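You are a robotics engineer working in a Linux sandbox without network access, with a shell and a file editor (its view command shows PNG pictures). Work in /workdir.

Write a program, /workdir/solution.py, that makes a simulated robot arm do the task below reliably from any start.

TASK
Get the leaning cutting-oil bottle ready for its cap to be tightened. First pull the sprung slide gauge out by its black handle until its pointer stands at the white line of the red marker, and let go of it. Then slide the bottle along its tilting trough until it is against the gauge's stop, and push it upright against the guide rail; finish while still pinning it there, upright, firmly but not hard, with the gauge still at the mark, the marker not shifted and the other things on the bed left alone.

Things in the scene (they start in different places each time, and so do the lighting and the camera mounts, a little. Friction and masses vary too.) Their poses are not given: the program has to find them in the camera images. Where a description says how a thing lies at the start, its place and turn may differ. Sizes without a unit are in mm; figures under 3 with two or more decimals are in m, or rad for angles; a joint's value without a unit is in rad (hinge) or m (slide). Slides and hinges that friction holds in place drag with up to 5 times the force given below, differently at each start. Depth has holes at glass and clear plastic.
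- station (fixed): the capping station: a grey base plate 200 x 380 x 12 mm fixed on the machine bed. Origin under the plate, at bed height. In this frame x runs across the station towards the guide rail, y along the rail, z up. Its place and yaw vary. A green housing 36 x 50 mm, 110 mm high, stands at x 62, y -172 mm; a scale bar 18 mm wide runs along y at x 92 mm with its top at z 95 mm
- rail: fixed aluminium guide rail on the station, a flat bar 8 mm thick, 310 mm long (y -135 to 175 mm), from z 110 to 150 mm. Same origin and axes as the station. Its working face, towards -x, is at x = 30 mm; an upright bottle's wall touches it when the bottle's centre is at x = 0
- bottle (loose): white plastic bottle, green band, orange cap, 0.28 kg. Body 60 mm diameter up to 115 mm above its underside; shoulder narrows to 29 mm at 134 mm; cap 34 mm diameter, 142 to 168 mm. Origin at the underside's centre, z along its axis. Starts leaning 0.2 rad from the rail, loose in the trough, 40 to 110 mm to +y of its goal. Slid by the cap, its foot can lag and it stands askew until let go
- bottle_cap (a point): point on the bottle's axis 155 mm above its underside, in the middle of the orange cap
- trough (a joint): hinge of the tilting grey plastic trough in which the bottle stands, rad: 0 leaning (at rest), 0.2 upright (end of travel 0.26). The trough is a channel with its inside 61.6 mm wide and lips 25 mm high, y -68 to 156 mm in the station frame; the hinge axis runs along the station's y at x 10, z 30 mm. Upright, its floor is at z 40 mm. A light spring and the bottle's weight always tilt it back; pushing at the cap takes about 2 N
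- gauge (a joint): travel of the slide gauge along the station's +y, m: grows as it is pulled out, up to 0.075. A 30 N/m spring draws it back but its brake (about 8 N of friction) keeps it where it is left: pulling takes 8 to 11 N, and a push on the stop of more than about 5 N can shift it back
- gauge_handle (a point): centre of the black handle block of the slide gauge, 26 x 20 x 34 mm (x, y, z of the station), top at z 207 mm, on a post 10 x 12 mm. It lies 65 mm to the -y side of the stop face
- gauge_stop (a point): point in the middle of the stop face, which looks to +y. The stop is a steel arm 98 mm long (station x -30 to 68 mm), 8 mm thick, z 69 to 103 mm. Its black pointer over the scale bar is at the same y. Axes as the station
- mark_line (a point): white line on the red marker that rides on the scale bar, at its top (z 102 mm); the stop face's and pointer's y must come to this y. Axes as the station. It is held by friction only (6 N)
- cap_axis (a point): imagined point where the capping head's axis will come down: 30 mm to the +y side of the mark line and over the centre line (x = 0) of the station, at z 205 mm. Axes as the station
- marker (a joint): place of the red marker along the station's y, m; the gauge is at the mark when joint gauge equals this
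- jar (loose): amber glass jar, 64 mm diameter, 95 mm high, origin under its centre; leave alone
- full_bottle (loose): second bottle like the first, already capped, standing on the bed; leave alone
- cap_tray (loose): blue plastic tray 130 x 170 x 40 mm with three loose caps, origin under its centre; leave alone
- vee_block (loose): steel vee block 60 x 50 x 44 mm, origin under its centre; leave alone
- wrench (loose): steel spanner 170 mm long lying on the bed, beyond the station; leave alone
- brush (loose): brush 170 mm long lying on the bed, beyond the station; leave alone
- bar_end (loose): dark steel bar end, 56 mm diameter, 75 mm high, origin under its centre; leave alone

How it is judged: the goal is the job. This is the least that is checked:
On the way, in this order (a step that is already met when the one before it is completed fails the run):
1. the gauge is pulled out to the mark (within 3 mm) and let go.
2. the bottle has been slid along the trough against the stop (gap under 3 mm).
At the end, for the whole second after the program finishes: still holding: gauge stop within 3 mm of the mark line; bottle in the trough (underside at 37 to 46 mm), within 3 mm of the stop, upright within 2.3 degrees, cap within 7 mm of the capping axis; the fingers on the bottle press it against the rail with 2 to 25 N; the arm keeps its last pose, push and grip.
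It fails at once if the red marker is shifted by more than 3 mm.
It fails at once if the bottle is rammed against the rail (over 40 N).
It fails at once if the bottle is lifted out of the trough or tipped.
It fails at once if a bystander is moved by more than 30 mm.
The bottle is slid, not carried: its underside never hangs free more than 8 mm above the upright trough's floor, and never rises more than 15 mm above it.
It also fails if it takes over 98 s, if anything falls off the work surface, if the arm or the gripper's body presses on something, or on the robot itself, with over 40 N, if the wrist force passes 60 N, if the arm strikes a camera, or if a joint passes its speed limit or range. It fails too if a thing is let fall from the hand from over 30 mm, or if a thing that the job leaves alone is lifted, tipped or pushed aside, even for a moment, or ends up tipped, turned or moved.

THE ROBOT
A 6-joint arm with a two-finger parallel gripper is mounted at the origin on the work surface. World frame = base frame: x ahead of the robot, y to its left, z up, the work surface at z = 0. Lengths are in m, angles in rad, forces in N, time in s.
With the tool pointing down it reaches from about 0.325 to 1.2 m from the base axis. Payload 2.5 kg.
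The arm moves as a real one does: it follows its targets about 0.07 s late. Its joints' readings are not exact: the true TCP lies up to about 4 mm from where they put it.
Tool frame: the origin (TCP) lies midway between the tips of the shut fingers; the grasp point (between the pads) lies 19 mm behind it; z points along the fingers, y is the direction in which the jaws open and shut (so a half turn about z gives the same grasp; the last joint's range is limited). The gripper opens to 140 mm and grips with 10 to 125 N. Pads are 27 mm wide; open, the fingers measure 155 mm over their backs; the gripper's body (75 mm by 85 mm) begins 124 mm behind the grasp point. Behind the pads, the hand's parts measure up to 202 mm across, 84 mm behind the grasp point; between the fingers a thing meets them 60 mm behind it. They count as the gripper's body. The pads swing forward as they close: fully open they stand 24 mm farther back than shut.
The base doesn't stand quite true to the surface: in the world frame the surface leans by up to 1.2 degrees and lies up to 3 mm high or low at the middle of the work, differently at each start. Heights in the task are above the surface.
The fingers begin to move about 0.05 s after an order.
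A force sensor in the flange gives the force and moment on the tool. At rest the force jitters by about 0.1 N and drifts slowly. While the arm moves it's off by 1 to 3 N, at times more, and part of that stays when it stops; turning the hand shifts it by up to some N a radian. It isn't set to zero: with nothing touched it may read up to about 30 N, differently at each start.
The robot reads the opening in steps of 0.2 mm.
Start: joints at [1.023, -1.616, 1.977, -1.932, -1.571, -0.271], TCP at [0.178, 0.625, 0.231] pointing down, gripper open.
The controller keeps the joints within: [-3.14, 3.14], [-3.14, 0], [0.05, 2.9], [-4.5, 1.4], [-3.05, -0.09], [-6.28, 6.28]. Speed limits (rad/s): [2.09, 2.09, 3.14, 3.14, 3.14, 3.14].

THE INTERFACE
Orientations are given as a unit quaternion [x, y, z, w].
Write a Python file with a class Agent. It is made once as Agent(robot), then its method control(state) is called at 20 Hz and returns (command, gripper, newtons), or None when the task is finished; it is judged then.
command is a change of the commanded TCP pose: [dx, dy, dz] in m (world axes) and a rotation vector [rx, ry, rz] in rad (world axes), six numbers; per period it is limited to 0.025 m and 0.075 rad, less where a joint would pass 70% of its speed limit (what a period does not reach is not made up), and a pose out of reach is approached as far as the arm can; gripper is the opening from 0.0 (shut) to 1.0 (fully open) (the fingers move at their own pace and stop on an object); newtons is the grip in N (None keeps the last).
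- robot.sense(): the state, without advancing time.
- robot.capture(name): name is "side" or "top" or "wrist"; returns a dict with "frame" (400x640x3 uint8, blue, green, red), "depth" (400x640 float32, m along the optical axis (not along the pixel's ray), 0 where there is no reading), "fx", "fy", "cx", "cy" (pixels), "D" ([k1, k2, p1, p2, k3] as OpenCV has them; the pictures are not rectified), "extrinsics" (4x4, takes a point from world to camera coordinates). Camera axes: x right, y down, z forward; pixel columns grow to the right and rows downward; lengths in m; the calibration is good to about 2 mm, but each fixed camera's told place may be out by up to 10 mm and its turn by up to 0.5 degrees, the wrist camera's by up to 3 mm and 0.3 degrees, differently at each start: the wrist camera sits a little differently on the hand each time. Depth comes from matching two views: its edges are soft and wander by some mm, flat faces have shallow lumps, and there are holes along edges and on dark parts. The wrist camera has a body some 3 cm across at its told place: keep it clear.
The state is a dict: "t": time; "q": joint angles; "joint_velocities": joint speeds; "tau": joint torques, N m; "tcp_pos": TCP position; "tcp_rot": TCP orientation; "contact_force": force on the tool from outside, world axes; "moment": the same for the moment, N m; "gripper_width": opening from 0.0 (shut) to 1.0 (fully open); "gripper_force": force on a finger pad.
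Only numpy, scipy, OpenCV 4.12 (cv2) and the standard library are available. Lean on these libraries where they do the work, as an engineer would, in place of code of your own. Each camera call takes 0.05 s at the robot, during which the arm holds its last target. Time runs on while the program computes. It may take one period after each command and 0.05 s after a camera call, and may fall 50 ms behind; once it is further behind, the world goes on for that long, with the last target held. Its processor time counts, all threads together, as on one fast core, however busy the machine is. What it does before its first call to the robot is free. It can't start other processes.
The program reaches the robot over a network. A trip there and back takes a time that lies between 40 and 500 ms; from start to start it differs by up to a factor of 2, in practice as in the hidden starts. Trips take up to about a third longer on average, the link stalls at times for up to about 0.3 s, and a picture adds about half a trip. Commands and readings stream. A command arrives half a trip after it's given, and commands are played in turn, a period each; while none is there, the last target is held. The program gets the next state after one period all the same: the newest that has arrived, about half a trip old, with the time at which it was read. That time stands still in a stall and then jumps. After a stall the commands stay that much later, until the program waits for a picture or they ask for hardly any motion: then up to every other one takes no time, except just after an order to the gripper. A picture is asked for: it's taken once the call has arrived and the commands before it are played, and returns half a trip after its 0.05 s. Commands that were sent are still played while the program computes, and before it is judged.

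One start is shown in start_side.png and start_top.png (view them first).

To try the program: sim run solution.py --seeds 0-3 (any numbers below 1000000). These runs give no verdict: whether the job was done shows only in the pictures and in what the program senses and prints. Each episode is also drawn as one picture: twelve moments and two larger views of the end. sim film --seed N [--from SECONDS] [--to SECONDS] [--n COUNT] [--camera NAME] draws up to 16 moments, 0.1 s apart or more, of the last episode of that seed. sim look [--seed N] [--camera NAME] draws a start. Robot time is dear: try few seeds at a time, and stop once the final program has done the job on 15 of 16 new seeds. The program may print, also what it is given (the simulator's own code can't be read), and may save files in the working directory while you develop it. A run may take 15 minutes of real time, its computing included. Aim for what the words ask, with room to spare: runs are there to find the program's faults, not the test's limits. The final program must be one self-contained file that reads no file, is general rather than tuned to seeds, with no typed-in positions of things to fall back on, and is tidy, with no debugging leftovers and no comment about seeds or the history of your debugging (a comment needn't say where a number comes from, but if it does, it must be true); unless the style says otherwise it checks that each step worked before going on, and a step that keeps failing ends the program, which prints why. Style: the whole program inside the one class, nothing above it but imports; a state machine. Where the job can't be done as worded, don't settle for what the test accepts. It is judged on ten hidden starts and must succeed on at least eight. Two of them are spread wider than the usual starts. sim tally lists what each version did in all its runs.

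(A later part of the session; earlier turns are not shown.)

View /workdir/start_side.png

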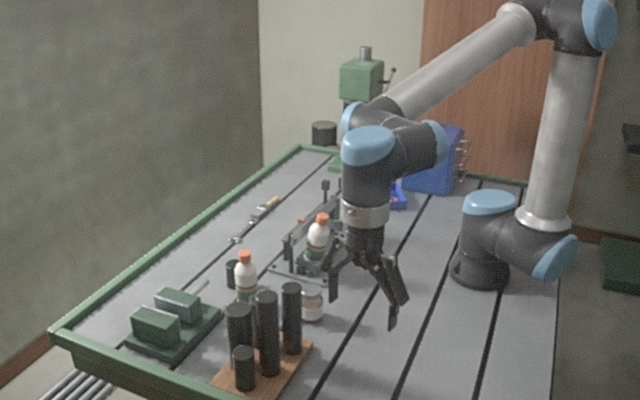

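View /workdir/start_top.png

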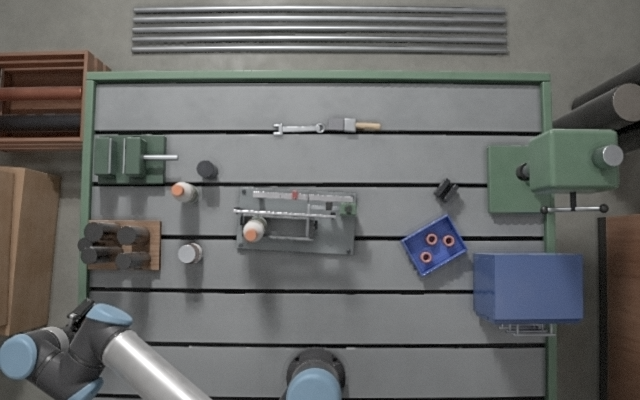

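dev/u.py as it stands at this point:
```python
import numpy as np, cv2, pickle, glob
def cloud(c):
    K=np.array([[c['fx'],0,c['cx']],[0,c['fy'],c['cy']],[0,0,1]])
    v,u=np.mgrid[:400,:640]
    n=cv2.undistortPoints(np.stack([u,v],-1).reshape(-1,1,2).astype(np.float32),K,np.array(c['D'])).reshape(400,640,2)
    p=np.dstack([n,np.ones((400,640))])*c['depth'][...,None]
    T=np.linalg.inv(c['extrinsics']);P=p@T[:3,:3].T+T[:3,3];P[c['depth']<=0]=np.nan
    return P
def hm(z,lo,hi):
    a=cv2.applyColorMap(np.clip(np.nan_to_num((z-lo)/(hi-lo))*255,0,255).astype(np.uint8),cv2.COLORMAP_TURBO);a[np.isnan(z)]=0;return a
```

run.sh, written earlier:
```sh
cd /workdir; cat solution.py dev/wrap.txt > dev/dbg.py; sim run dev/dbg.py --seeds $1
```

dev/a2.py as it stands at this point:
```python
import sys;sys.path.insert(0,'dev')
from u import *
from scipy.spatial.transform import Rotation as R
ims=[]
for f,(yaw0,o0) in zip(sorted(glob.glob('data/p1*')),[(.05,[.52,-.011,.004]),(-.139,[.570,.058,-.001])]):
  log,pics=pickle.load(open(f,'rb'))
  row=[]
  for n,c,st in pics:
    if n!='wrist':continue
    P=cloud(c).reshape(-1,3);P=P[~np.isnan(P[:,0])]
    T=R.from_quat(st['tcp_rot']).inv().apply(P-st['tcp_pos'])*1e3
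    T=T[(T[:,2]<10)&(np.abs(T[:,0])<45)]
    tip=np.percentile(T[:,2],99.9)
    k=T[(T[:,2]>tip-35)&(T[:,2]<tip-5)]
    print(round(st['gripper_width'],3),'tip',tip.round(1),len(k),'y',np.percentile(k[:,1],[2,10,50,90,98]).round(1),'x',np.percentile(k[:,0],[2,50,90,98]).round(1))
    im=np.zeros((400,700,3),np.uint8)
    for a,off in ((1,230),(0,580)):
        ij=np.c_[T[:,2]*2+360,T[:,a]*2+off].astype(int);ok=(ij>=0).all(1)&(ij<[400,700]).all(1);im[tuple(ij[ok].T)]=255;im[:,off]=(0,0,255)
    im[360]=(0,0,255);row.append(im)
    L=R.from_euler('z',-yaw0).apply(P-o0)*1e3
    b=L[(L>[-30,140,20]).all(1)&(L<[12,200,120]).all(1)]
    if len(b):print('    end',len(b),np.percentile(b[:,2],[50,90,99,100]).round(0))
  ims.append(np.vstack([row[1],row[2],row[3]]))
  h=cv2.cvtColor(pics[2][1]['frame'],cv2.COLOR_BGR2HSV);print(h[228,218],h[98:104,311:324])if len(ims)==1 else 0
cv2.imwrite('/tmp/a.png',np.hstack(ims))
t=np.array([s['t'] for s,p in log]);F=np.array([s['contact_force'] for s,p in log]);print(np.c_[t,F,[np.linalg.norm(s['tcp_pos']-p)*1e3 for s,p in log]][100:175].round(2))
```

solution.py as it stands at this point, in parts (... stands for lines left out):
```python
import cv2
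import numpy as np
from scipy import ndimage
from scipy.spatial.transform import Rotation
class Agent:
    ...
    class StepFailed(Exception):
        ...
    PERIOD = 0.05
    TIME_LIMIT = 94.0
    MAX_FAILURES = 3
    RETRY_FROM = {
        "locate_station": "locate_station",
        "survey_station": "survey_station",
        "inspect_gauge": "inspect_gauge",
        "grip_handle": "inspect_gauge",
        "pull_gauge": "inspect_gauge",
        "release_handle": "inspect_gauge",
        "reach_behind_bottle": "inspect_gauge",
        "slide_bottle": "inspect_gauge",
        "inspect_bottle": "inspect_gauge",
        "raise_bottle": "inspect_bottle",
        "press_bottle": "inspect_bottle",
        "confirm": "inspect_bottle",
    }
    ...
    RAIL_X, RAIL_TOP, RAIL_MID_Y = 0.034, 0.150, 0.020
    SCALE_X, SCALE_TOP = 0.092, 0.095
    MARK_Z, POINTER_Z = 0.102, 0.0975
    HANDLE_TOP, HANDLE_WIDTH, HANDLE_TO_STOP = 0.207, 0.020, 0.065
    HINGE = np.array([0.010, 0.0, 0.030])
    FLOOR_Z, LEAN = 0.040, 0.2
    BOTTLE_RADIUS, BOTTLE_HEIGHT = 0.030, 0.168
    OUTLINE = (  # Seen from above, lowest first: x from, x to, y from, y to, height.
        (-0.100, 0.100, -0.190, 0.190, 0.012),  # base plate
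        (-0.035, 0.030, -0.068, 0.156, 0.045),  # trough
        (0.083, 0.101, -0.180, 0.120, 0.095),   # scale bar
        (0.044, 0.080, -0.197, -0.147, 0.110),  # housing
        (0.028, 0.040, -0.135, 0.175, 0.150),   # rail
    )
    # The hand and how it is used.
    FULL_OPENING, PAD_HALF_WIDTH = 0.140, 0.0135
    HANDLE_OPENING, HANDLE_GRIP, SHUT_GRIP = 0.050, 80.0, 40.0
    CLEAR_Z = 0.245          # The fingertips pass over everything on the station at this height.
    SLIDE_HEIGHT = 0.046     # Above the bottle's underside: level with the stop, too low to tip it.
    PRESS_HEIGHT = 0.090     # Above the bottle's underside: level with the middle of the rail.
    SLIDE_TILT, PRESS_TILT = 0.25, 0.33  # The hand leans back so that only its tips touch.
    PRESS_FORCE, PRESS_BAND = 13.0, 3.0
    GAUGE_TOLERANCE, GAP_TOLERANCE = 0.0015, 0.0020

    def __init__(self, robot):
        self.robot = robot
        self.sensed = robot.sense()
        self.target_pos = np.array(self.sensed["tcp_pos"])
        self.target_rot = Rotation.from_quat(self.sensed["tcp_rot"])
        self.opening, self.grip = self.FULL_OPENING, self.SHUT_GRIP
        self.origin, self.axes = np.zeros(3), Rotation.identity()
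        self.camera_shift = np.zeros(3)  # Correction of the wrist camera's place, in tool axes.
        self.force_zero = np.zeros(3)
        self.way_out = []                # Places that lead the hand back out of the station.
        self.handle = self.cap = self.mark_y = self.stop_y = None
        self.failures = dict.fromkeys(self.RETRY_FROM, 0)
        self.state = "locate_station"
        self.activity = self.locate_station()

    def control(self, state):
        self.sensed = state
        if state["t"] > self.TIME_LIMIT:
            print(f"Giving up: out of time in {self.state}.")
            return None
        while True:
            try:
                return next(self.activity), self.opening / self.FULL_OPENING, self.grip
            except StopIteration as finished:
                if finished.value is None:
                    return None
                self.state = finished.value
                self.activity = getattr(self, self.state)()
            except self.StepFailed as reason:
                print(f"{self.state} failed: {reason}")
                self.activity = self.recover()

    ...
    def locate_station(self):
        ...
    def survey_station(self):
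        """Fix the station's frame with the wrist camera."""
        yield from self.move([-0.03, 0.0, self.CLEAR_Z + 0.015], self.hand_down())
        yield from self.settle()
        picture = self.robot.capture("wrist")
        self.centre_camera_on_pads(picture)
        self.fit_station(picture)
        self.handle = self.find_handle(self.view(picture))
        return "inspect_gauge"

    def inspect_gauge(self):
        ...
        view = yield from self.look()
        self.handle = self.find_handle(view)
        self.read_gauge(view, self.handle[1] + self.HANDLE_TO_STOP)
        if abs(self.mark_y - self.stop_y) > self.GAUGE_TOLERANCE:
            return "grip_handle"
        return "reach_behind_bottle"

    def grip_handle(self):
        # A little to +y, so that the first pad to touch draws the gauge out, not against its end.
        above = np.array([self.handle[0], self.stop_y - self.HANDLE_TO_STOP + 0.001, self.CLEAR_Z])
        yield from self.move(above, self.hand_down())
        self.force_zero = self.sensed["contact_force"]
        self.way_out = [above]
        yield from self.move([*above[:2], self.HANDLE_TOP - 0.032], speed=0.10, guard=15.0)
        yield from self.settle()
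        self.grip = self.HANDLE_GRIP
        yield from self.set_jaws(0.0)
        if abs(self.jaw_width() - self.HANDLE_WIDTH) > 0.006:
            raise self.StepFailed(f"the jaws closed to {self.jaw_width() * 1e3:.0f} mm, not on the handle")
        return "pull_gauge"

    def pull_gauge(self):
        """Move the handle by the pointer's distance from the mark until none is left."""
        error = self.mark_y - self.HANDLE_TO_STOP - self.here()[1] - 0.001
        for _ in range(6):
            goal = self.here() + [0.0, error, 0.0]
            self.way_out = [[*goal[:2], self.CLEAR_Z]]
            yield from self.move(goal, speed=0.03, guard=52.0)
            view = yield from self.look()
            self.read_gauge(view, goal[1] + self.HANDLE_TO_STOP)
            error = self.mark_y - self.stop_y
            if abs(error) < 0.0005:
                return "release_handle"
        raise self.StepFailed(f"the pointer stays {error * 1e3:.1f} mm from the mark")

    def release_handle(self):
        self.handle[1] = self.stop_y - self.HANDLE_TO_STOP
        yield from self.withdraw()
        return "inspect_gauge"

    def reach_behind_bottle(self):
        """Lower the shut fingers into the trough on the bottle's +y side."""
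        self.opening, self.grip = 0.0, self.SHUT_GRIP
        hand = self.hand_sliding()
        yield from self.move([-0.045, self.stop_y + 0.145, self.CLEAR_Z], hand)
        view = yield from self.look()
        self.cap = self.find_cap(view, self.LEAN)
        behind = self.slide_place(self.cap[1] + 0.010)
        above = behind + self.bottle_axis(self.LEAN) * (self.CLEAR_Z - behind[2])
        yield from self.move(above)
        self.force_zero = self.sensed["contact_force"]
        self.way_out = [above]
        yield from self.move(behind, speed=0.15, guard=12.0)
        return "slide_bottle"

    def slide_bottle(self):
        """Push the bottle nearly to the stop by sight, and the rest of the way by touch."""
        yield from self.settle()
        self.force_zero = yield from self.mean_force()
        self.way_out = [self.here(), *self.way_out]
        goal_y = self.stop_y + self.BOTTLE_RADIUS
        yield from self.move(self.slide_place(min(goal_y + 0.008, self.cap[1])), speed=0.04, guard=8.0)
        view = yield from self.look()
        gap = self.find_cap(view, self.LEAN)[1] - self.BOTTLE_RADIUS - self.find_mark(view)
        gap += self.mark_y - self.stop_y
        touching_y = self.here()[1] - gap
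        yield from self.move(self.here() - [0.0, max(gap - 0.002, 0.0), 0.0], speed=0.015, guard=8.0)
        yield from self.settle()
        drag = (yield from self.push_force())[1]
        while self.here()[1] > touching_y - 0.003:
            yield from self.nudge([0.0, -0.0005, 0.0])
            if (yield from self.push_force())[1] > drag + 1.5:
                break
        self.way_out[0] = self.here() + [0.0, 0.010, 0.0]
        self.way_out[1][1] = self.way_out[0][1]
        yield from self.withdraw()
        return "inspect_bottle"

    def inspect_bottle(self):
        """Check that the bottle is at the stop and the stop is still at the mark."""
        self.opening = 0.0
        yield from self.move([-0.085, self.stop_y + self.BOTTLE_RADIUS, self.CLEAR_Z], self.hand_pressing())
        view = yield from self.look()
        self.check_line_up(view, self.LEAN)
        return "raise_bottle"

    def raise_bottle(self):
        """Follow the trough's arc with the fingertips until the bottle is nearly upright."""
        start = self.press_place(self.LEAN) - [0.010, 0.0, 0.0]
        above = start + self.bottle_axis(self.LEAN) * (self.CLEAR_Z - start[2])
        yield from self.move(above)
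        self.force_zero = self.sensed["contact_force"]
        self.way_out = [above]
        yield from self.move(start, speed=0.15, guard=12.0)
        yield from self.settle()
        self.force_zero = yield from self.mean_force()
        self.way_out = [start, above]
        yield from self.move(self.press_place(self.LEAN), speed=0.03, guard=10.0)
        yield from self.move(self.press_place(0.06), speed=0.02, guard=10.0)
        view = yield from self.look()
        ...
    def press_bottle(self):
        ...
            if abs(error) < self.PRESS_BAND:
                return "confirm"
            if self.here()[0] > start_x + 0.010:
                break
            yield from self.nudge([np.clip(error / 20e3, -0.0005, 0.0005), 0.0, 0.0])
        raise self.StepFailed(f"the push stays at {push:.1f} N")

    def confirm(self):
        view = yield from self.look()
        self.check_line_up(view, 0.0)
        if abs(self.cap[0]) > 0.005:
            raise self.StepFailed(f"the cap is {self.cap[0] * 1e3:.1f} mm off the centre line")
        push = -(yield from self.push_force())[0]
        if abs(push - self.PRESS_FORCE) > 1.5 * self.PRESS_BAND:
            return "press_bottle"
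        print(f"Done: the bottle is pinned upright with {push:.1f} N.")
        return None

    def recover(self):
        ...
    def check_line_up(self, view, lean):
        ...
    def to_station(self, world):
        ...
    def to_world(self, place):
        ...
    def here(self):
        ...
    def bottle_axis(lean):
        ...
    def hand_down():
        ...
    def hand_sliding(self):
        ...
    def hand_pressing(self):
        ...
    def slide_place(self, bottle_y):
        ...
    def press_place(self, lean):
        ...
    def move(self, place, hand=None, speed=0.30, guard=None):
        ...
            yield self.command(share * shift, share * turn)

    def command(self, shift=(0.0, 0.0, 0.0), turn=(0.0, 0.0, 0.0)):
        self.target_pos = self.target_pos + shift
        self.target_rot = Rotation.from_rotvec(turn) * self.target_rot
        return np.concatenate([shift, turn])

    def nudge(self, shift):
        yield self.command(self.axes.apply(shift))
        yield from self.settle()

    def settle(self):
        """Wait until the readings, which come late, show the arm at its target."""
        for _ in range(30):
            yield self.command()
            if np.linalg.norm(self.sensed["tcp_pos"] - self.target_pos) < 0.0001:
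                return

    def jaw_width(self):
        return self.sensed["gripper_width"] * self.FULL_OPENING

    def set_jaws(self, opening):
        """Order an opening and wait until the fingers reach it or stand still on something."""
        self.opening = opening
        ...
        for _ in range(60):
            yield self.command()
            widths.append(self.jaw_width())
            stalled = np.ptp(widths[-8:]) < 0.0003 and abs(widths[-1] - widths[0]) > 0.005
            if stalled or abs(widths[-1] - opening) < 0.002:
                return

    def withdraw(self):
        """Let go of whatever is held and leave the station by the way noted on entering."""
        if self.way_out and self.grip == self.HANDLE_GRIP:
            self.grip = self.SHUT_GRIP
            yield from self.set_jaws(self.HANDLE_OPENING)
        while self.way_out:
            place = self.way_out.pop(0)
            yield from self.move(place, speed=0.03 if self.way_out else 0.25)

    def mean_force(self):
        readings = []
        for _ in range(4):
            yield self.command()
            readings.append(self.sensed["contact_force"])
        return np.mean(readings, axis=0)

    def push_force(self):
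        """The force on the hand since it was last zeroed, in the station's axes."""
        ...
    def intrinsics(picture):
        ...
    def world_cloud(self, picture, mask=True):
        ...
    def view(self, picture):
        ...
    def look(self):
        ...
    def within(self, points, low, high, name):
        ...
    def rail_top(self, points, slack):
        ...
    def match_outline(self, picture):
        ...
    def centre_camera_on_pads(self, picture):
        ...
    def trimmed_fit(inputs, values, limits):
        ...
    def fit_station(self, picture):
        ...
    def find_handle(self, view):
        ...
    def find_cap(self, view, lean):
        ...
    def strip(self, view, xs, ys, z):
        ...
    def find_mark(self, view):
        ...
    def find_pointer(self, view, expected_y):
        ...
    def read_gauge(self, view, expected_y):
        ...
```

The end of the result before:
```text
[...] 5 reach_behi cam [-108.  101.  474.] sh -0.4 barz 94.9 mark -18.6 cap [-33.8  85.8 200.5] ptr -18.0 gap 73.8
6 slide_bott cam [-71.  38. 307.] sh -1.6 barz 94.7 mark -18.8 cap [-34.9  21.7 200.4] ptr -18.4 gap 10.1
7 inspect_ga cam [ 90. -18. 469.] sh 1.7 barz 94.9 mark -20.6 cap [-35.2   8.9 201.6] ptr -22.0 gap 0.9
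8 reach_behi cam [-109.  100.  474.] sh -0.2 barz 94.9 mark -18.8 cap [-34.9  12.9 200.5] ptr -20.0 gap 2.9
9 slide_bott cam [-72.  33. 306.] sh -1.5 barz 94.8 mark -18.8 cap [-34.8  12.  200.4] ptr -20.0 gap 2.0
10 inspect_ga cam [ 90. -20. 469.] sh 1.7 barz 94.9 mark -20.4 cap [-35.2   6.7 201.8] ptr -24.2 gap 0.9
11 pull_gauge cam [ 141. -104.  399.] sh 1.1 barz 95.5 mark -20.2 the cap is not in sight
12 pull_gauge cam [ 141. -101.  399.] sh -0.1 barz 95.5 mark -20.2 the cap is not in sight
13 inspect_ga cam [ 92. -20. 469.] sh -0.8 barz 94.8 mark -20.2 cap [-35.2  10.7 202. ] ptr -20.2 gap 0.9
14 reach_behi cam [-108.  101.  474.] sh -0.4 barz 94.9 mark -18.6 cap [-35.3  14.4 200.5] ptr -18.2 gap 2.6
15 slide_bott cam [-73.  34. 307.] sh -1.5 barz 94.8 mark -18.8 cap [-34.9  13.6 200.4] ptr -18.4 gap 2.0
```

```bash
cd /workdir; python3 - <<'E'
s=open('solution.py').read()
def rep(a,b):
    global s
    assert s.count(a)==1,(s.count(a),a); s=s.replace(a,b)
def sect(a,b,new):
    global s
    i=s.index(a);j=s.index(b,i);s=s[:i]+new+s[j:]
rep('''        self.way_out = []                # Places that lead the hand back out of the station.
''','''        self.back_off = None             # Shift that frees the hand while it is down in the station.
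        self.lag = 15                    # Periods from a command to the reading that shows it done.
        self.fresh = True                # False while the link stalls and the readings repeat.
''')
rep('''        self.sensed = state
''','''        self.fresh = state["t"] > self.sensed["t"]
        self.sensed = state
''')
rep('''        yield from self.settle()
        picture = self.robot.capture("wrist")
''','''        yield from self.measure_lag()
        picture = self.robot.capture("wrist")
''')
sect('    def grip_handle','    def confirm','''    def grip_handle(self):
        # A little to +y, so that the first pad to touch draws the gauge out, not against its end.
        x, y = self.handle[0], self.stop_y - self.HANDLE_TO_STOP + 0.001
        yield from self.descend([x, y, self.HANDLE_TOP - 0.032], lean=0.0, back_off=np.zeros(3))
        self.grip = self.HANDLE_GRIP
        yield from self.set_jaws(0.0)
        if abs(self.jaw_width() - self.HANDLE_WIDTH) > 0.006:
            raise self.StepFailed(f"the jaws closed to {self.jaw_width() * 1e3:.0f} mm, not on the handle")
        return "pull_gauge"

    def pull_gauge(self):
        """Move the handle by the pointer's distance from the mark until none is left."""
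        error = self.mark_y - self.stop_y - 0.002
        for _ in range(6):
            yield from self.move(self.here() + [0.0, error, 0.0], speed=0.03, guard=52.0)
            view = yield from self.look()
            self.read_gauge(view, self.stop_y + error)
            error = self.mark_y - self.stop_y
            if -0.0009 < error < 0.0005:
                return "release_handle"
        raise self.StepFailed(f"the pointer stays {error * 1e3:.1f} mm from the mark")

    def release_handle(self):
        self.handle[1] = self.stop_y - self.HANDLE_TO_STOP
        yield from self.withdraw()
        return "inspect_gauge"

    def reach_behind_bottle(self):
        """Lower the shut fingers into the trough on the bottle's +y side."""
        self.opening = 0.0
        yield from self.move([-0.045, self.stop_y + 0.160, self.CLEAR_Z], self.hand_sliding())
        view = yield from self.look()
        self.follow_mark(view)
        self.cap = self.find_cap(view, self.LEAN)
        yield from self.descend(self.slide_place(self.cap[1] + 0.012), self.LEAN, back_off=[0.0, 0.010, 0.0])
        return "slide_bottle"

    def slide_bottle(self):
        """Push the bottle nearly to the stop by sight, and the rest of the way by touch."""
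        near_y = min(self.stop_y + self.BOTTLE_RADIUS + 0.009, self.cap[1] + 0.004)
        yield from self.move(self.slide_place(near_y), speed=0.04, guard=8.0)
        view = yield from self.look()
        self.follow_mark(view)
        gap = self.find_cap(view, self.LEAN)[1] - self.BOTTLE_RADIUS - self.stop_y
        if gap > 0.020:
            raise self.StepFailed(f"the bottle stayed behind, {gap * 1e3:.0f} mm from the stop")
        yield from self.move(self.here() - [0.0, max(gap - 0.004, 0.0), 0.0], speed=0.015, guard=8.0)
        yield from self.settle()
        drag = max((yield from self.push_force())[1], 1.5)
        yield from self.creep(np.array([0.0, -1.0, 0.0]), drag + 1.7, reach=0.014, what="stop")
        yield from self.withdraw()
        return "inspect_bottle"

    def inspect_bottle(self):
        """Check that the bottle is at the stop and the stop is still at the mark."""
        yield from self.move([-0.085, self.stop_y + self.BOTTLE_RADIUS, self.CLEAR_Z], self.hand_pressing())
        view = yield from self.look()
        self.check_line_up(view, self.LEAN)
        return "raise_bottle"

    def raise_bottle(self):
        """Follow the trough's arc with the fingertips until the bottle is nearly upright."""
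        start = self.press_place(self.LEAN) - [0.010, 0.0, 0.0]
        yield from self.descend(start, self.LEAN, back_off=start - self.press_place(0.0))
        yield from self.move(self.press_place(self.LEAN), speed=0.03, guard=12.0)
        yield from self.move(self.press_place(0.07), speed=0.02, guard=12.0)
        view = yield from self.look()
        lean = -self.find_cap(view, 0.07)[0] / (self.FLOOR_Z + self.BOTTLE_HEIGHT - self.HINGE[2])
        if lean > 0.16:
            raise self.StepFailed(f"the bottle still leans by {lean:.2f} rad")
        rest = self.press_place(min(0.025, lean)) - self.press_place(lean)
        yield from self.move(self.here() + rest, speed=0.01, guard=12.0)
        yield from self.creep(np.array([1.0, 0.0, 0.0]), 8.0, reach=0.010, what="rail")
        return "press_bottle"

    def press_bottle(self):
        """Trim the push on the rail until it is firm but not hard."""
        for _ in range(10):
            push = -(yield from self.push_force())[0]
            error = self.PRESS_FORCE - push
            if abs(error) < self.PRESS_BAND:
                return "confirm"
            step = np.clip(error / self.ARM_STIFFNESS, -0.0005, 0.0005)
            yield self.command(self.axes.apply([step, 0.0, 0.0]))
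            yield from self.settle()
        raise self.StepFailed(f"the push stays at {push:.1f} N")

''')
rep('''    PRESS_FORCE, PRESS_BAND = 13.0, 3.0
''','''    PRESS_FORCE, PRESS_BAND = 13.0, 2.0
    ARM_STIFFNESS = 11e3     # N/m
    CREEP_PER_LAG = 0.00035  # How far the hand creeps on before a touch shows in the readings.
''')
rep('1.5 * self.PRESS_BAND','2 * self.PRESS_BAND')
sect('    def nudge(','    def jaw_width','''    def miss(self):
        return np.linalg.norm(self.sensed["tcp_pos"] - self.target_pos)

    def settle(self):
        """Wait until the readings show the arm at its target or, under load, standing still."""
        readings = 0
        while True:
            before = self.sensed["tcp_pos"]
            yield self.command()
            if self.fresh:
                readings += 1
                still = np.linalg.norm(self.sensed["tcp_pos"] - before) < 0.00004
                if (still and (self.miss() < 0.0001 or readings > self.lag)) or readings > 60:
                    return

    def measure_lag(self):
        """Count the readings until a small step in free air shows in them."""
        yield from self.settle()
        counts = []
        for step in (0.001, -0.001):
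            yield self.command([0.0, 0.0, step])
            count = 1
            while self.miss() > 0.0002 and count < 25:
                yield self.command()
                count += self.fresh
            counts.append(count)
        self.lag = max(counts)
        yield from self.settle()

    def descend(self, place, lean, back_off):
        """Come down to a place along a line leaning this much, and zero the force there."""
        yield from self.move(place + self.bottle_axis(lean) * (self.CLEAR_Z - place[2]))
        self.force_zero = self.sensed["contact_force"]
        self.back_off = back_off
        yield from self.move(place, speed=0.12, guard=12.0)
        yield from self.settle()
        rest = yield from self.mean_force()
        if np.linalg.norm(rest - self.force_zero) > 8.0:
            raise self.StepFailed("the fingers came down on something")
        self.force_zero = rest

    def creep(self, direction, force, reach, what):
        """Advance slowly until the hand, at rest again, is held back by this force."""
        way = self.axes.apply(direction)
        step = self.CREEP_PER_LAG / self.lag
        travelled, recent = 0.0, []
        while travelled < reach:
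            advance = step if self.fresh else 0.0
            travelled += advance
            yield self.command(way * advance)
            recent = recent[-1:] + [(self.force_zero - self.sensed["contact_force"]) @ way]
            if min(recent) > force:
                yield from self.settle()
                if -(yield from self.push_force()) @ direction > force:
                    return
        raise self.StepFailed(f"the {what} was not felt")

''')
sect('    def withdraw(','    def mean_force','''    def withdraw(self):
        """Let go of whatever is held or pushed, and rise clear of the station."""
        if self.back_off is None:
            return
        lean = self.LEAN
        if self.opening > 0.0 or self.grip == self.HANDLE_GRIP:
            lean, self.grip = 0.0, self.SHUT_GRIP
            yield from self.set_jaws(self.HANDLE_OPENING)
        yield from self.move(self.here() + self.back_off, speed=0.03)
        yield from self.move(self.here() + self.bottle_axis(lean) * (self.CLEAR_Z - self.here()[2]))
        self.back_off = None

''')
s+='''
    def follow_mark(self, view):
        """Carry the stop's place over to a view with the hand turned, whose errors differ."""
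        shift = self.find_mark(view) - self.mark_y
        self.mark_y += shift
        self.stop_y += shift
'''
open('solution.py','w').write(s)
E
sed -i "s/print('   st',/print('   lag',s.lag,'st',/" dev/wrap.txt; bash dev/run.sh 0-1
```

```text
seed 0: ran (43.95 s, 0.17 s of it while the program computed)
  peaks (forces smoothed over 0.04 s; joint_speed as a share of its limit): {'wrist_N': 13.64, 'joint_speed': 0.5}
  printed:
    [0.0] locate_station
    [3.6] survey_station
       lag 5 st [ 0.52  -0.009  0.004] [0.015 0.002 0.055] cam [ 0.  -1.8  0. ]
    [5.3] inspect_gauge
       mark -20.6 stop -41.8 (exp -39.4)
    [6.4] grip_handle
    [9.6] pull_gauge
       mark -20.2 stop -23.6 (exp -22.6)
       mark -20.2 stop -20.2 (exp -20.2)
    [11.7] release_handle
    [12.9] inspect_gauge
       mark -20.2 stop -20.2 (exp -17.6)
    [14.0] reach_behind_bottle
       cap [-34.3  86.  200.6] tcp [-44.7 139.8 245. ]
    [19.7] slide_bottle
       cap [-34.9  24.1 200.4] tcp [-7.8 63.3 77.8]
       25.0 F [-0.2  2.1  1.7] [-7.8 54.4 77.8] lag [0.13 0.05 0.12]
       27.4 F [-1.   6.1  3.5] [-7.8 51.9 77.8] lag [0.19 0.36 0.11]
    [29.0] inspect_bottle
       mark -19.8 stop -20.0 (exp -18.8)
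       cap [-34.3  11.2 199.5] tcp [-83.7  11.2 245. ]
    [31.6] raise_bottle
       cap [-18.6  11.  203.5] tcp [-49.6  11.2 122.6]
       41.7 F [-11.3   1.3   7.6] [-37.3  11.2 126.3] lag [-0.21 -0.1  -0.03]
    [41.7] press_bottle
       41.9 F [-11.6   1.1   7.5] [-37.3  11.2 126.3] lag [-0.21 -0.09 -0.03]
    [41.9] confirm
       mark -20.2 stop -19.8 (exp -20.0)
       cap [-1.000e-01  1.090e+01  2.053e+02] tcp [-37.7  11.2 126.3]
       42.5 F [-11.4   1.1   7.5] [-37.7  11.2 126.3] lag [-0.21 -0.09 -0.03]
    Done: the bottle is pinned upright with 11.4 N.
seed 1: ran (74.13 s, 0.22 s of it while the program computed)
  peaks (forces smoothed over 0.04 s; joint_speed as a share of its limit): {'wrist_N': 10.89, 'joint_speed': 0.49}
  printed:
    [0.0] locate_station
    [3.4] survey_station
       lag 5 st [ 0.57   0.071 -0.001] [-0.001  0.018 -0.132] cam [0.  1.2 0. ]
    [5.1] inspect_gauge
       mark -23.6 stop -57.1 (exp -55.3)
    [6.4] grip_handle
    [9.6] pull_gauge
       mark -22.8 stop -25.8 (exp -25.6)
       mark -22.8 stop -23.4 (exp -22.8)
    pull_gauge failed: the pointer is not in sight
    [14.0] inspect_gauge
       mark -23.2 stop -22.8 (exp -21.6)
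    [14.9] reach_behind_bottle
       cap [-34.1  90.6 201.4] tcp [-44.2 137.2 245. ]
    [20.7] slide_bottle
       cap [-34.8  20.4 201.7] tcp [-8.2 60.4 78.6]
       25.9 F [0.8 1.4 0.6] [-8.2 52.2 78.6] lag [0.1  0.07 0.07]
       28.7 F [1.1 5.2 0.3] [-8.2 49.2 78.6] lag [0.14 0.37 0.09]
    [30.3] inspect_bottle
    inspect_bottle failed: the pointer is not in sight
    [32.6] inspect_gauge
       mark -23.4 stop -23.3 (exp -21.5)
    [34.0] reach_behind_bottle
       cap [-34.9  11.5 201.4] tcp [-44.2 136.7 245. ]
    [40.2] slide_bottle
       cap [-34.7  10.1 201.7] tcp [-8.8 58.5 78.6]
       41.4 F [ 0.6  0.5 -0.1] [-8.8 58.5 78.6] lag [-0. -0. -0.]
       48.6 F [0.6 5.3 0.6] [-8.8 49.2 78.6] lag [0.03 0.4  0.02]
    [50.2] inspect_bottle
    inspect_bottle failed: the pointer is not in sight
    [52.5] inspect_gauge
       mark -23.4 stop -23.3 (exp -21.3)
    [53.9] reach_behind_bottle
       cap [-34.6  11.8 201.5] tcp [-44.1 136.7 245. ]
    [60.1] slide_bottle
       cap [-34.7  10.1 201.7] tcp [-8.7 58.9 78.7]
       61.2 F [ 0.1 -0.  -0.1] [-8.7 58.9 78.7] lag [-0.    0.   -0.01]
       68.6 F [-0.1  5.3  0.3] [-8.7 49.2 78.7] lag [0.03 0.37 0.03]
    [70.2] inspect_bottle
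    inspect_bottle failed: the pointer is not in sight
    Giving up: inspect_bottle failed 3 times.
seed 0 drawn, picture: /workdir/pics/film_6_0.png
seed 1 drawn, picture: /workdir/pics/film_6_1.png
2 run
```

View /workdir/pics/film_6_0.png

```bash
cd /workdir; cat > dev/t3.py <<'E'
import sys;sys.path[:0]=['dev','.']
from u import *
from solution import *
cols=[]
for f in sys.argv[1:]:
  log,views=pickle.load(open(f,'rb'))
  class Rb:
    def sense(s): return log[0][1]
  a=Agent(Rb());rows=[]
  for i,(n,c,a.origin,a.axes,a.target_pos,a.target_rot,a.camera_shift) in enumerate(views[:12]):
    v=a.view(c);sh=np.array([np.median(a.rail_top(v['points'],.012)[:,0])-.034,0,0]);a.origin=a.to_world(sh)
    m=a.find_mark(v)
    im=a.strip(v,np.arange(.115,.05,-.00025),np.arange(m+.03,m-.04,-.00025),.0975).clip(0,255).astype(np.uint8)
    for x in(.074,.082): im[int((.115-x)/.00025),:30]=(0,255,0)
    cv2.putText(im,f'{i}{n}',(2,12),0,.45,(0,255,255));rows.append(im[:259,:279])
  rows+=[rows[0]*0]*(12-len(rows));cols+= [np.hstack(rows[:6]),np.hstack(rows[6:])]
cv2.imwrite('/tmp/a.png',np.vstack(cols))
E
F=$(ls data/r_*|tail -2); python3 dev/t3.py $F; python3 -c "
import sys;sys.path.insert(0,'dev')
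from u import *
np.set_printoptions(suppress=True,linewidth=150)
log,views=pickle.load(open(sorted(glob.glob('data/r_*'))[-2],'rb'))
for s,st,tp,F,p,h in log[::4]:
  if 34<st['t']<44: print(s[:8],round(st['t'],2),F.round(1),(p*1e3).round(1),(h*1e3).round(1),round(st['gripper_force'],1))
cv2.imwrite('/tmp/b.png',cv2.resize(views[-1][1]['frame'],None,fx=2,fy=2))
"
```

View /tmp/a.png

View /tmp/b.png

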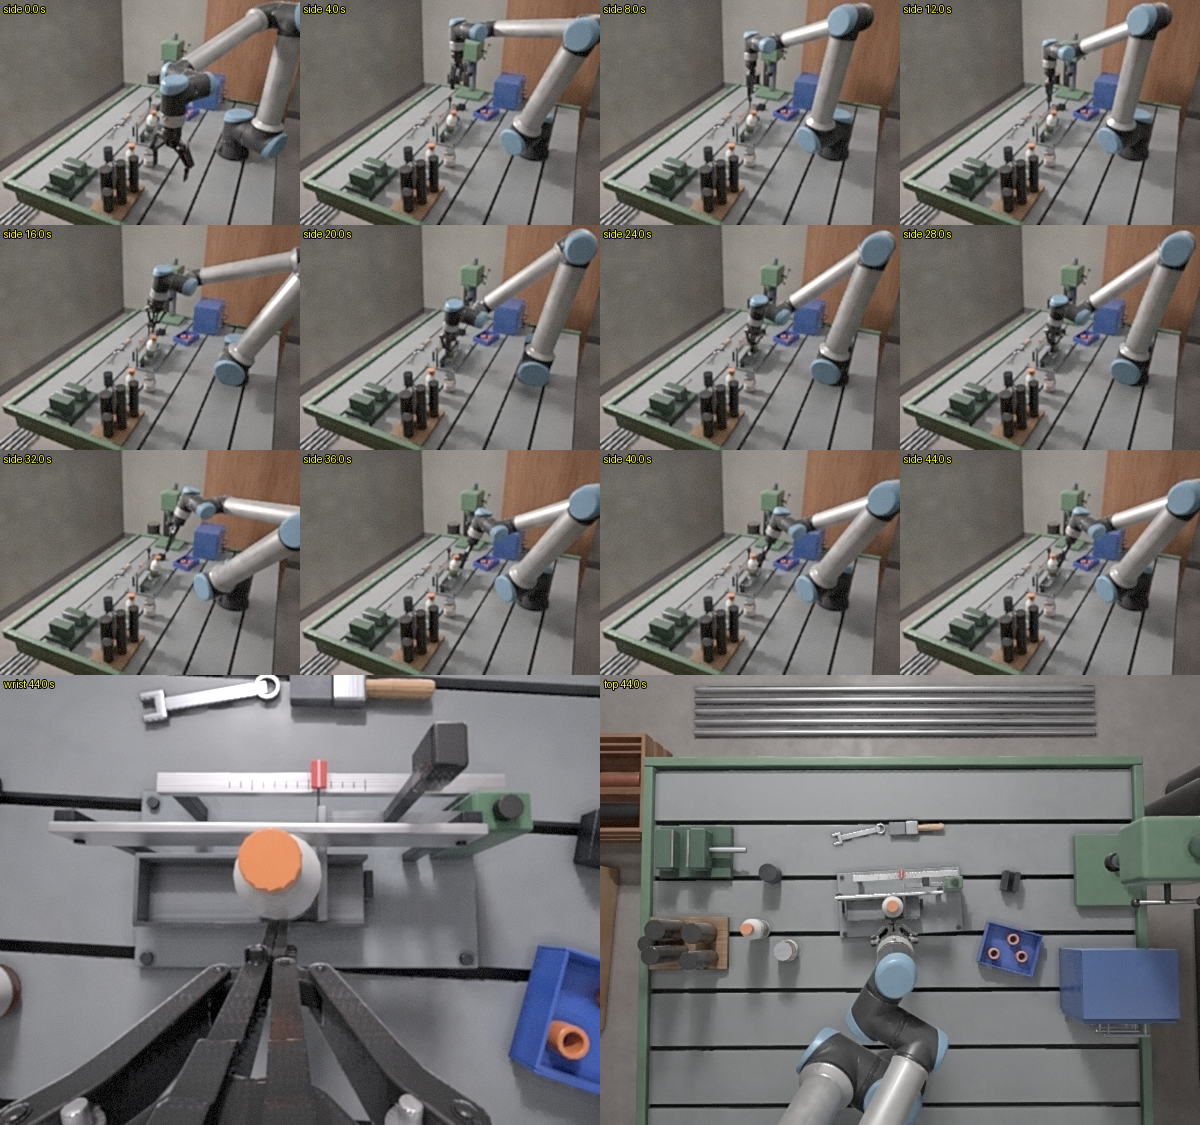

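```text
raise_bo 34.11 [-0.4  0.2 -0.8] [-72.   11.3 116. ] [-71.8  11.2 115.7] 0.0
raise_bo 34.32 [-0.  -0.2 -1.2] [-71.9  11.2 115.7] [-71.8  11.2 115.7] 0.0
raise_bo 34.52 [ 0.1 -0.  -0. ] [-71.8  11.2 115.7] [-71.6  11.2 115.7] 0.0
raise_bo 34.72 [-0.2  0.   0.4] [-71.6  11.2 115.7] [-67.6  11.2 115.7] 0.0
raise_bo 34.92 [-0.1  0.2 -0.6] [-67.6  11.2 115.7] [-62.6  11.2 115.7] 0.0
raise_bo 35.12 [ 0.5 -0.2 -0.8] [-62.8  11.2 115.7] [-61.6  11.2 115.8] 0.0
raise_bo 35.32 [-0.7  0.  -0.8] [-61.6  11.2 115.8] [-59.7  11.2 116.9] 0.0
raise_bo 35.52 [-0.4 -0.5 -0.7] [-59.9  11.2 116.8] [-56.6  11.2 118.6] 0.0
raise_bo 35.72 [-2.4  0.3 -0. ] [-56.9  11.2 118.5] [-53.2  11.2 120.6] 0.7
raise_bo 35.92 [-3.4 -0.2  1.5] [-53.5  11.2 120.4] [-50.6  11.2 122. ] 1.2
raise_bo 36.12 [-2.5 -0.1  1.3] [-50.9  11.2 121.9] [-49.7  11.2 122.6] 1.1
raise_bo 36.32 [-2.1  0.5  0.6] [-49.8  11.2 122.5] [-49.7  11.2 122.6] 1.1
raise_bo 36.71 [-2.5  0.5  0.3] [-49.7  11.2 122.5] [-49.2  11.2 122.8] 1.1
raise_bo 36.9 [-2.1  0.4  0.9] [-49.3  11.2 122.7] [-48.   11.2 123.3] 1.1
raise_bo 37.1 [-2.2 -0.2  1.2] [-48.2  11.2 123.2] [-46.4  11.2 124.1] 1.2
raise_bo 37.31 [-2.7 -0.8  1.4] [-46.5  11.2 124. ] [-44.6  11.2 124.9] 1.2
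raise_bo 37.51 [-2.6 -0.7  1.1] [-44.8  11.2 124.9] [-43.1  11.2 125.7] 1.2
raise_bo 37.71 [-3.  -0.3  1.3] [-43.2  11.2 125.6] [-42.1  11.2 126.1] 1.2
raise_bo 37.91 [-3.  -0.7  1.4] [-42.2  11.2 126.1] [-41.8  11.2 126.3] 1.2
raise_bo 38.11 [-3.2 -0.1  1.3] [-41.9  11.2 126.2] [-41.5  11.2 126.3] 1.2
raise_bo 38.3 [-2.5 -0.2  1.3] [-41.6  11.2 126.3] [-41.3  11.2 126.3] 1.3
raise_bo 38.51 [-3.2 -0.4  2.4] [-41.3  11.2 126.3] [-41.   11.2 126.3] 1.4
raise_bo 38.71 [-3.   0.4  2.7] [-41.   11.2 126.4] [-40.7  11.2 126.3] 1.5
raise_bo 38.91 [-3.  -0.2  2.5] [-40.7  11.2 126.4] [-40.4  11.2 126.3] 1.5
raise_bo 39.11 [-3.4  0.9  2.7] [-40.4  11.2 126.4] [-40.1  11.2 126.3] 1.6
raise_bo 39.31 [-3.3  0.5  3. ] [-40.1  11.1 126.4] [-39.9  11.2 126.3] 1.6
raise_bo 39.51 [-3.5  0.7  2.9] [-39.8  11.1 126.4] [-39.6  11.2 126.3] 1.6
raise_bo 39.71 [-3.4  0.6  3. ] [-39.5  11.1 126.4] [-39.3  11.2 126.3] 1.5
raise_bo 39.9 [-3.2  0.9  3.4] [-39.3  11.1 126.4] [-39.   11.2 126.3] 1.6
raise_bo 40.11 [-3.4  0.8  2.9] [-39.   11.1 126.4] [-38.7  11.2 126.3] 1.6
raise_bo 40.31 [-3.3  0.5  2.8] [-38.7  11.1 126.4] [-38.5  11.2 126.3] 1.5
raise_bo 40.51 [-3.7  0.6  3.4] [-38.4  11.1 126.4] [-38.2  11.2 126.3] 1.6
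raise_bo 40.71 [-3.6  0.8  3.4] [-38.1  11.1 126.4] [-37.9  11.2 126.3] 1.6
raise_bo 40.91 [-5.7  1.1  4.3] [-37.9  11.1 126.4] [-37.6  11.2 126.3] 2.6
raise_bo 41.11 [-8.2  1.1  5.9] [-37.7  11.1 126.3] [-37.3  11.2 126.3] 3.9
raise_bo 41.31 [-11.1   1.2   7.4] [-37.6  11.1 126.2] [-37.3  11.2 126.3] 5.5
raise_bo 41.51 [-11.4   1.3   7.5] [-37.5  11.1 126.2] [-37.3  11.2 126.3] 5.6
press_bo 41.71 [-11.5   0.8   7.3] [-37.5  11.1 126.2] [-37.3  11.2 126.3] 5.5
confirm 41.91 [-11.3   1.2   7.4] [-37.5  11.1 126.2] [-37.3  11.2 126.3] 5.5
confirm 42.11 [-11.5   1.    7.6] [-37.5  11.1 126.2] [-37.3  11.2 126.3] 5.5
confirm 42.5 [-11.5   1.    7.2] [-37.9  11.1 126.2] [-37.7  11.2 126.3] 5.5
```

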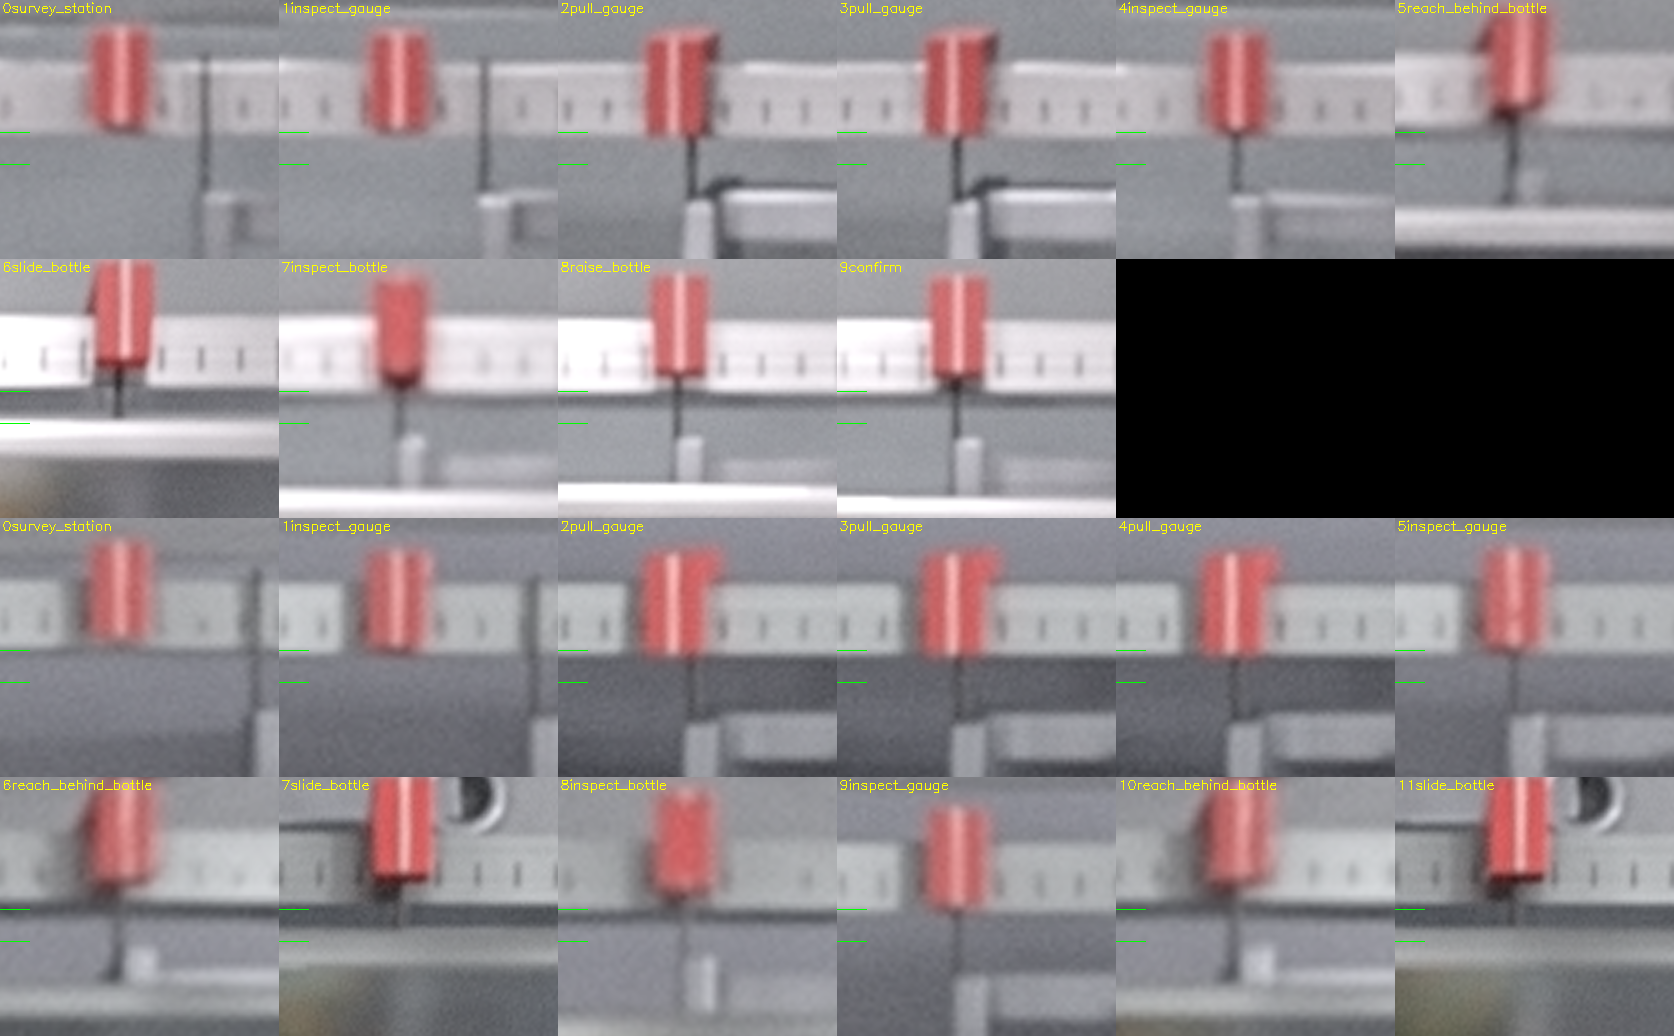

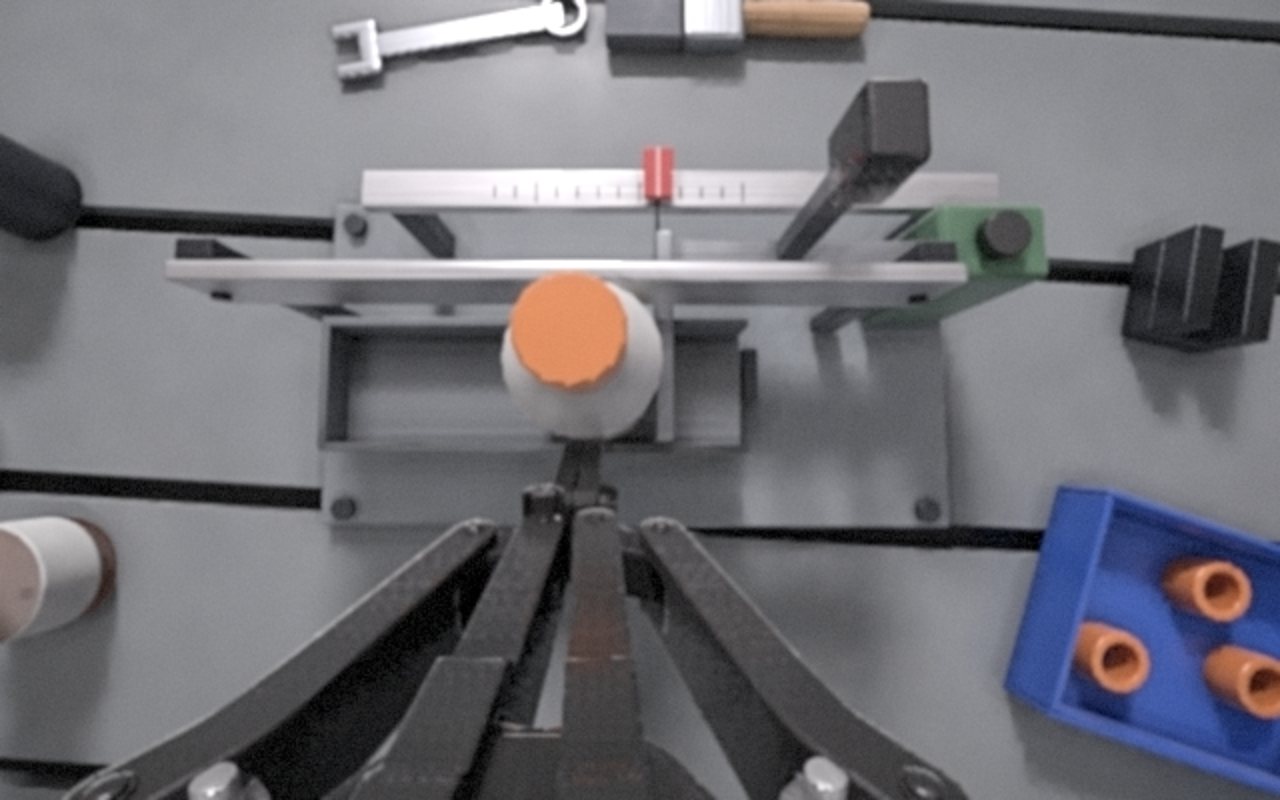

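```bash
cd /workdir; cat > dev/t4.py <<'E'
import sys;sys.path[:0]=['dev','.']
from u import *
from solution import *
for f in sys.argv[1:]:
  log,views=pickle.load(open(f,'rb'))
  class Rb:
    def sense(s): return log[0][1]
  a=Agent(Rb())
  for i,(n,c,a.origin,a.axes,a.target_pos,a.target_rot,a.camera_shift) in enumerate(views[:12]):
    if n[:5] in('reach','slide'):continue
    v=a.view(c);sh=np.array([np.median(a.rail_top(v['points'],.012)[:,0])-.034,0,0]);a.origin=a.to_world(sh);v=a.view(c);P=v['points']
    m=a.find_mark(v)
    b=P[(P>[.046,-.075,.097]).all(1)&(P<[.068,m+.015,.107]).all(1)]
    b=b[np.abs(b[:,1]-np.median(b[:,1]))<.007]
    e=np.median(b[:,1])+.004
    step=.0002;ys=np.arange(e-.012,e+.012,step)
    g=a.strip(v,np.arange(.072,.082,.0005),ys,.0975).mean(axis=(0,2))
    r=ndimage.gaussian_filter1d(np.log(g+1),.0009/step,order=2,truncate=6)*(.0009/step)**2
    k=np.abs(ys-e)<.004;j=r[k].argmax()
    print(i,n[:10],'mark %.1f'%(m*1e3),'depth',len(b),'%.1f z %.1f'%(e*1e3,np.median(b[:,2])*1e3),'ptr %.1f  d %.1f  r %.3f noise %.3f'%(ys[k][j]*1e3,(ys[k][j]-e)*1e3,r[k][j],r[(np.abs(ys-ys[k][j])>.003)&(np.abs(ys-e)<.01)].max()))
E
python3 dev/t4.py data/r_*; python3 -c "
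import sys;sys.path.insert(0,'dev')
from u import *
np.set_printoptions(suppress=True,linewidth=150)
log,views=pickle.load(open(sorted(glob.glob('data/r_*'))[-2],'rb'))
for s,st,tp,F,p,h in log:
  if 30.8<st['t']<31.9: print(s[:8],round(st['t'],2),(p*1e3).round(2),st['joint_velocities'].round(3))"
```

```text
0 survey_sta mark -20.6 depth 98 -40.3 z 102.1 ptr -41.7  d -1.4  r 0.102 noise 0.003
1 inspect_ga mark -20.6 depth 76 -40.9 z 102.1 ptr -41.7  d -0.8  r 0.102 noise 0.004
2 pull_gauge mark -20.2 depth 149 -24.1 z 102.9 ptr -23.5  d 0.6  r 0.165 noise 0.009
3 pull_gauge mark -20.2 depth 147 -20.8 z 102.7 ptr -20.2  d 0.6  r 0.162 noise 0.010
4 inspect_ga mark -20.2 depth 72 -20.2 z 102.1 ptr -20.2  d -0.0  r 0.089 noise 0.005
7 inspect_ga mark -20.6 depth 82 -21.3 z 102.0 ptr -22.1  d -0.8  r 0.130 noise 0.003
10 inspect_ga mark -20.4 depth 80 -23.1 z 102.4 ptr -24.3  d -1.2  r 0.089 noise 0.005
11 pull_gauge mark -20.2 depth 146 -23.9 z 102.9 ptr -23.3  d 0.6  r 0.158 noise 0.010
0 survey_sta mark -20.6 depth 93 -40.3 z 102.2 ptr -41.7  d -1.4  r 0.096 noise 0.002
1 inspect_ga mark -20.6 depth 62 -41.4 z 102.4 ptr -41.8  d -0.4  r 0.105 noise 0.004
2 pull_gauge mark -20.2 depth 143 -23.8 z 102.8 ptr -23.4  d 0.4  r 0.159 noise 0.008
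3 pull_gauge mark -20.2 depth 144 -20.7 z 102.9 ptr -20.3  d 0.4  r 0.159 noise 0.010
4 inspect_ga mark -20.2 depth 57 -20.0 z 102.7 ptr -20.2  d -0.2  r 0.092 noise 0.005
7 inspect_bo mark -19.8 depth 38 -19.5 z 100.6 ptr -19.9  d -0.4  r 0.075 noise 0.002
8 raise_bott mark -20.0 depth 74 -18.8 z 100.5 ptr -19.8  d -1.0  r 0.133 noise 0.006
9 confirm mark -20.2 depth 92 -19.1 z 100.7 ptr -19.9  d -0.8  r 0.143 noise 0.010
0 survey_sta mark -23.4 depth 93 -56.1 z 102.6 ptr -57.1  d -1.0  r 0.052 noise 0.001
1 inspect_ga mark -23.6 depth 88 -56.5 z 102.5 ptr -57.1  d -0.6  r 0.061 noise 0.004
2 pull_gauge mark -22.8 depth 155 -27.3 z 103.2 ptr -25.9  d 1.4  r 0.060 noise 0.015
3 pull_gauge mark -22.8 depth 150 -24.5 z 103.0 ptr -23.3  d 1.2  r 0.058 noise 0.009
4 pull_gauge mark -22.8 depth 150 -23.4 z 103.1 ptr -22.4  d 1.0  r 0.042 noise 0.008
5 inspect_ga mark -23.2 depth 91 -23.0 z 102.7 ptr -22.8  d 0.2  r 0.054 noise 0.006
8 inspect_bo mark -21.6 depth 33 -22.8 z 101.3 ptr -22.6  d 0.2  r 0.026 noise 0.009
9 inspect_ga mark -23.4 depth 74 -23.1 z 102.3 ptr -23.5  d -0.4  r 0.054 noise 0.005
inspect_ 30.83 [-73.94  24.   244.14] [-0.393 -0.135  0.006  0.256  0.308 -1.379]
inspect_ 30.88 [-75.32  22.38 244.25] [-0.371 -0.116 -0.004  0.258  0.286 -1.318]
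inspect_ 30.93 [-76.43  21.09 244.34] [-0.353 -0.101 -0.009  0.258  0.266 -1.256]
inspect_ 30.98 [-77.69  19.63 244.42] [-0.322 -0.082 -0.016  0.247  0.236 -1.176]
inspect_ 31.03 [-79.05  18.04 244.55] [-0.293 -0.067 -0.02   0.236  0.207 -1.082]
inspect_ 31.08 [-80.12  16.79 244.64] [-0.262 -0.056 -0.023  0.219  0.181 -0.989]
inspect_ 31.13 [-81.09  15.64 244.68] [-0.232 -0.041 -0.025  0.199  0.159 -0.894]
inspect_ 31.18 [-81.97  14.63 244.76] [-0.201 -0.033 -0.024  0.179  0.136 -0.793]
inspect_ 31.23 [-82.74  13.74 244.85] [-0.172 -0.02  -0.022  0.158  0.112 -0.686]
inspect_ 31.28 [-83.4   12.97 244.89] [-0.145 -0.013 -0.021  0.132  0.093 -0.579]
inspect_ 31.33 [-83.95  12.33 244.95] [-0.111 -0.011 -0.018  0.105  0.07  -0.466]
inspect_ 31.38 [-84.38  11.83 244.98] [-0.084 -0.006 -0.013  0.079  0.052 -0.355]
inspect_ 31.43 [-84.64  11.52 245.  ] [-0.061 -0.    -0.011  0.059  0.039 -0.257]
inspect_ 31.48 [-84.88  11.26 245.01] [-0.027 -0.001 -0.005  0.027  0.015 -0.124]
inspect_ 31.53 [-84.96  11.15 245.04] [-0.011 -0.004 -0.     0.009  0.006 -0.043]
raise_bo 31.58 [-83.64  11.13 245.05] [-0.002 -0.001 -0.     0.004  0.003 -0.01 ]
raise_bo 31.82 [-83.67  11.19 245.02] [ 0.    -0.001 -0.     0.001 -0.004 -0.001]
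raise_bo 31.82 [-83.67  11.19 245.02] [ 0.    -0.001 -0.     0.001 -0.004 -0.001]
raise_bo 31.82 [-83.67  11.19 245.02] [ 0.    -0.001 -0.     0.001 -0.004 -0.001]
```

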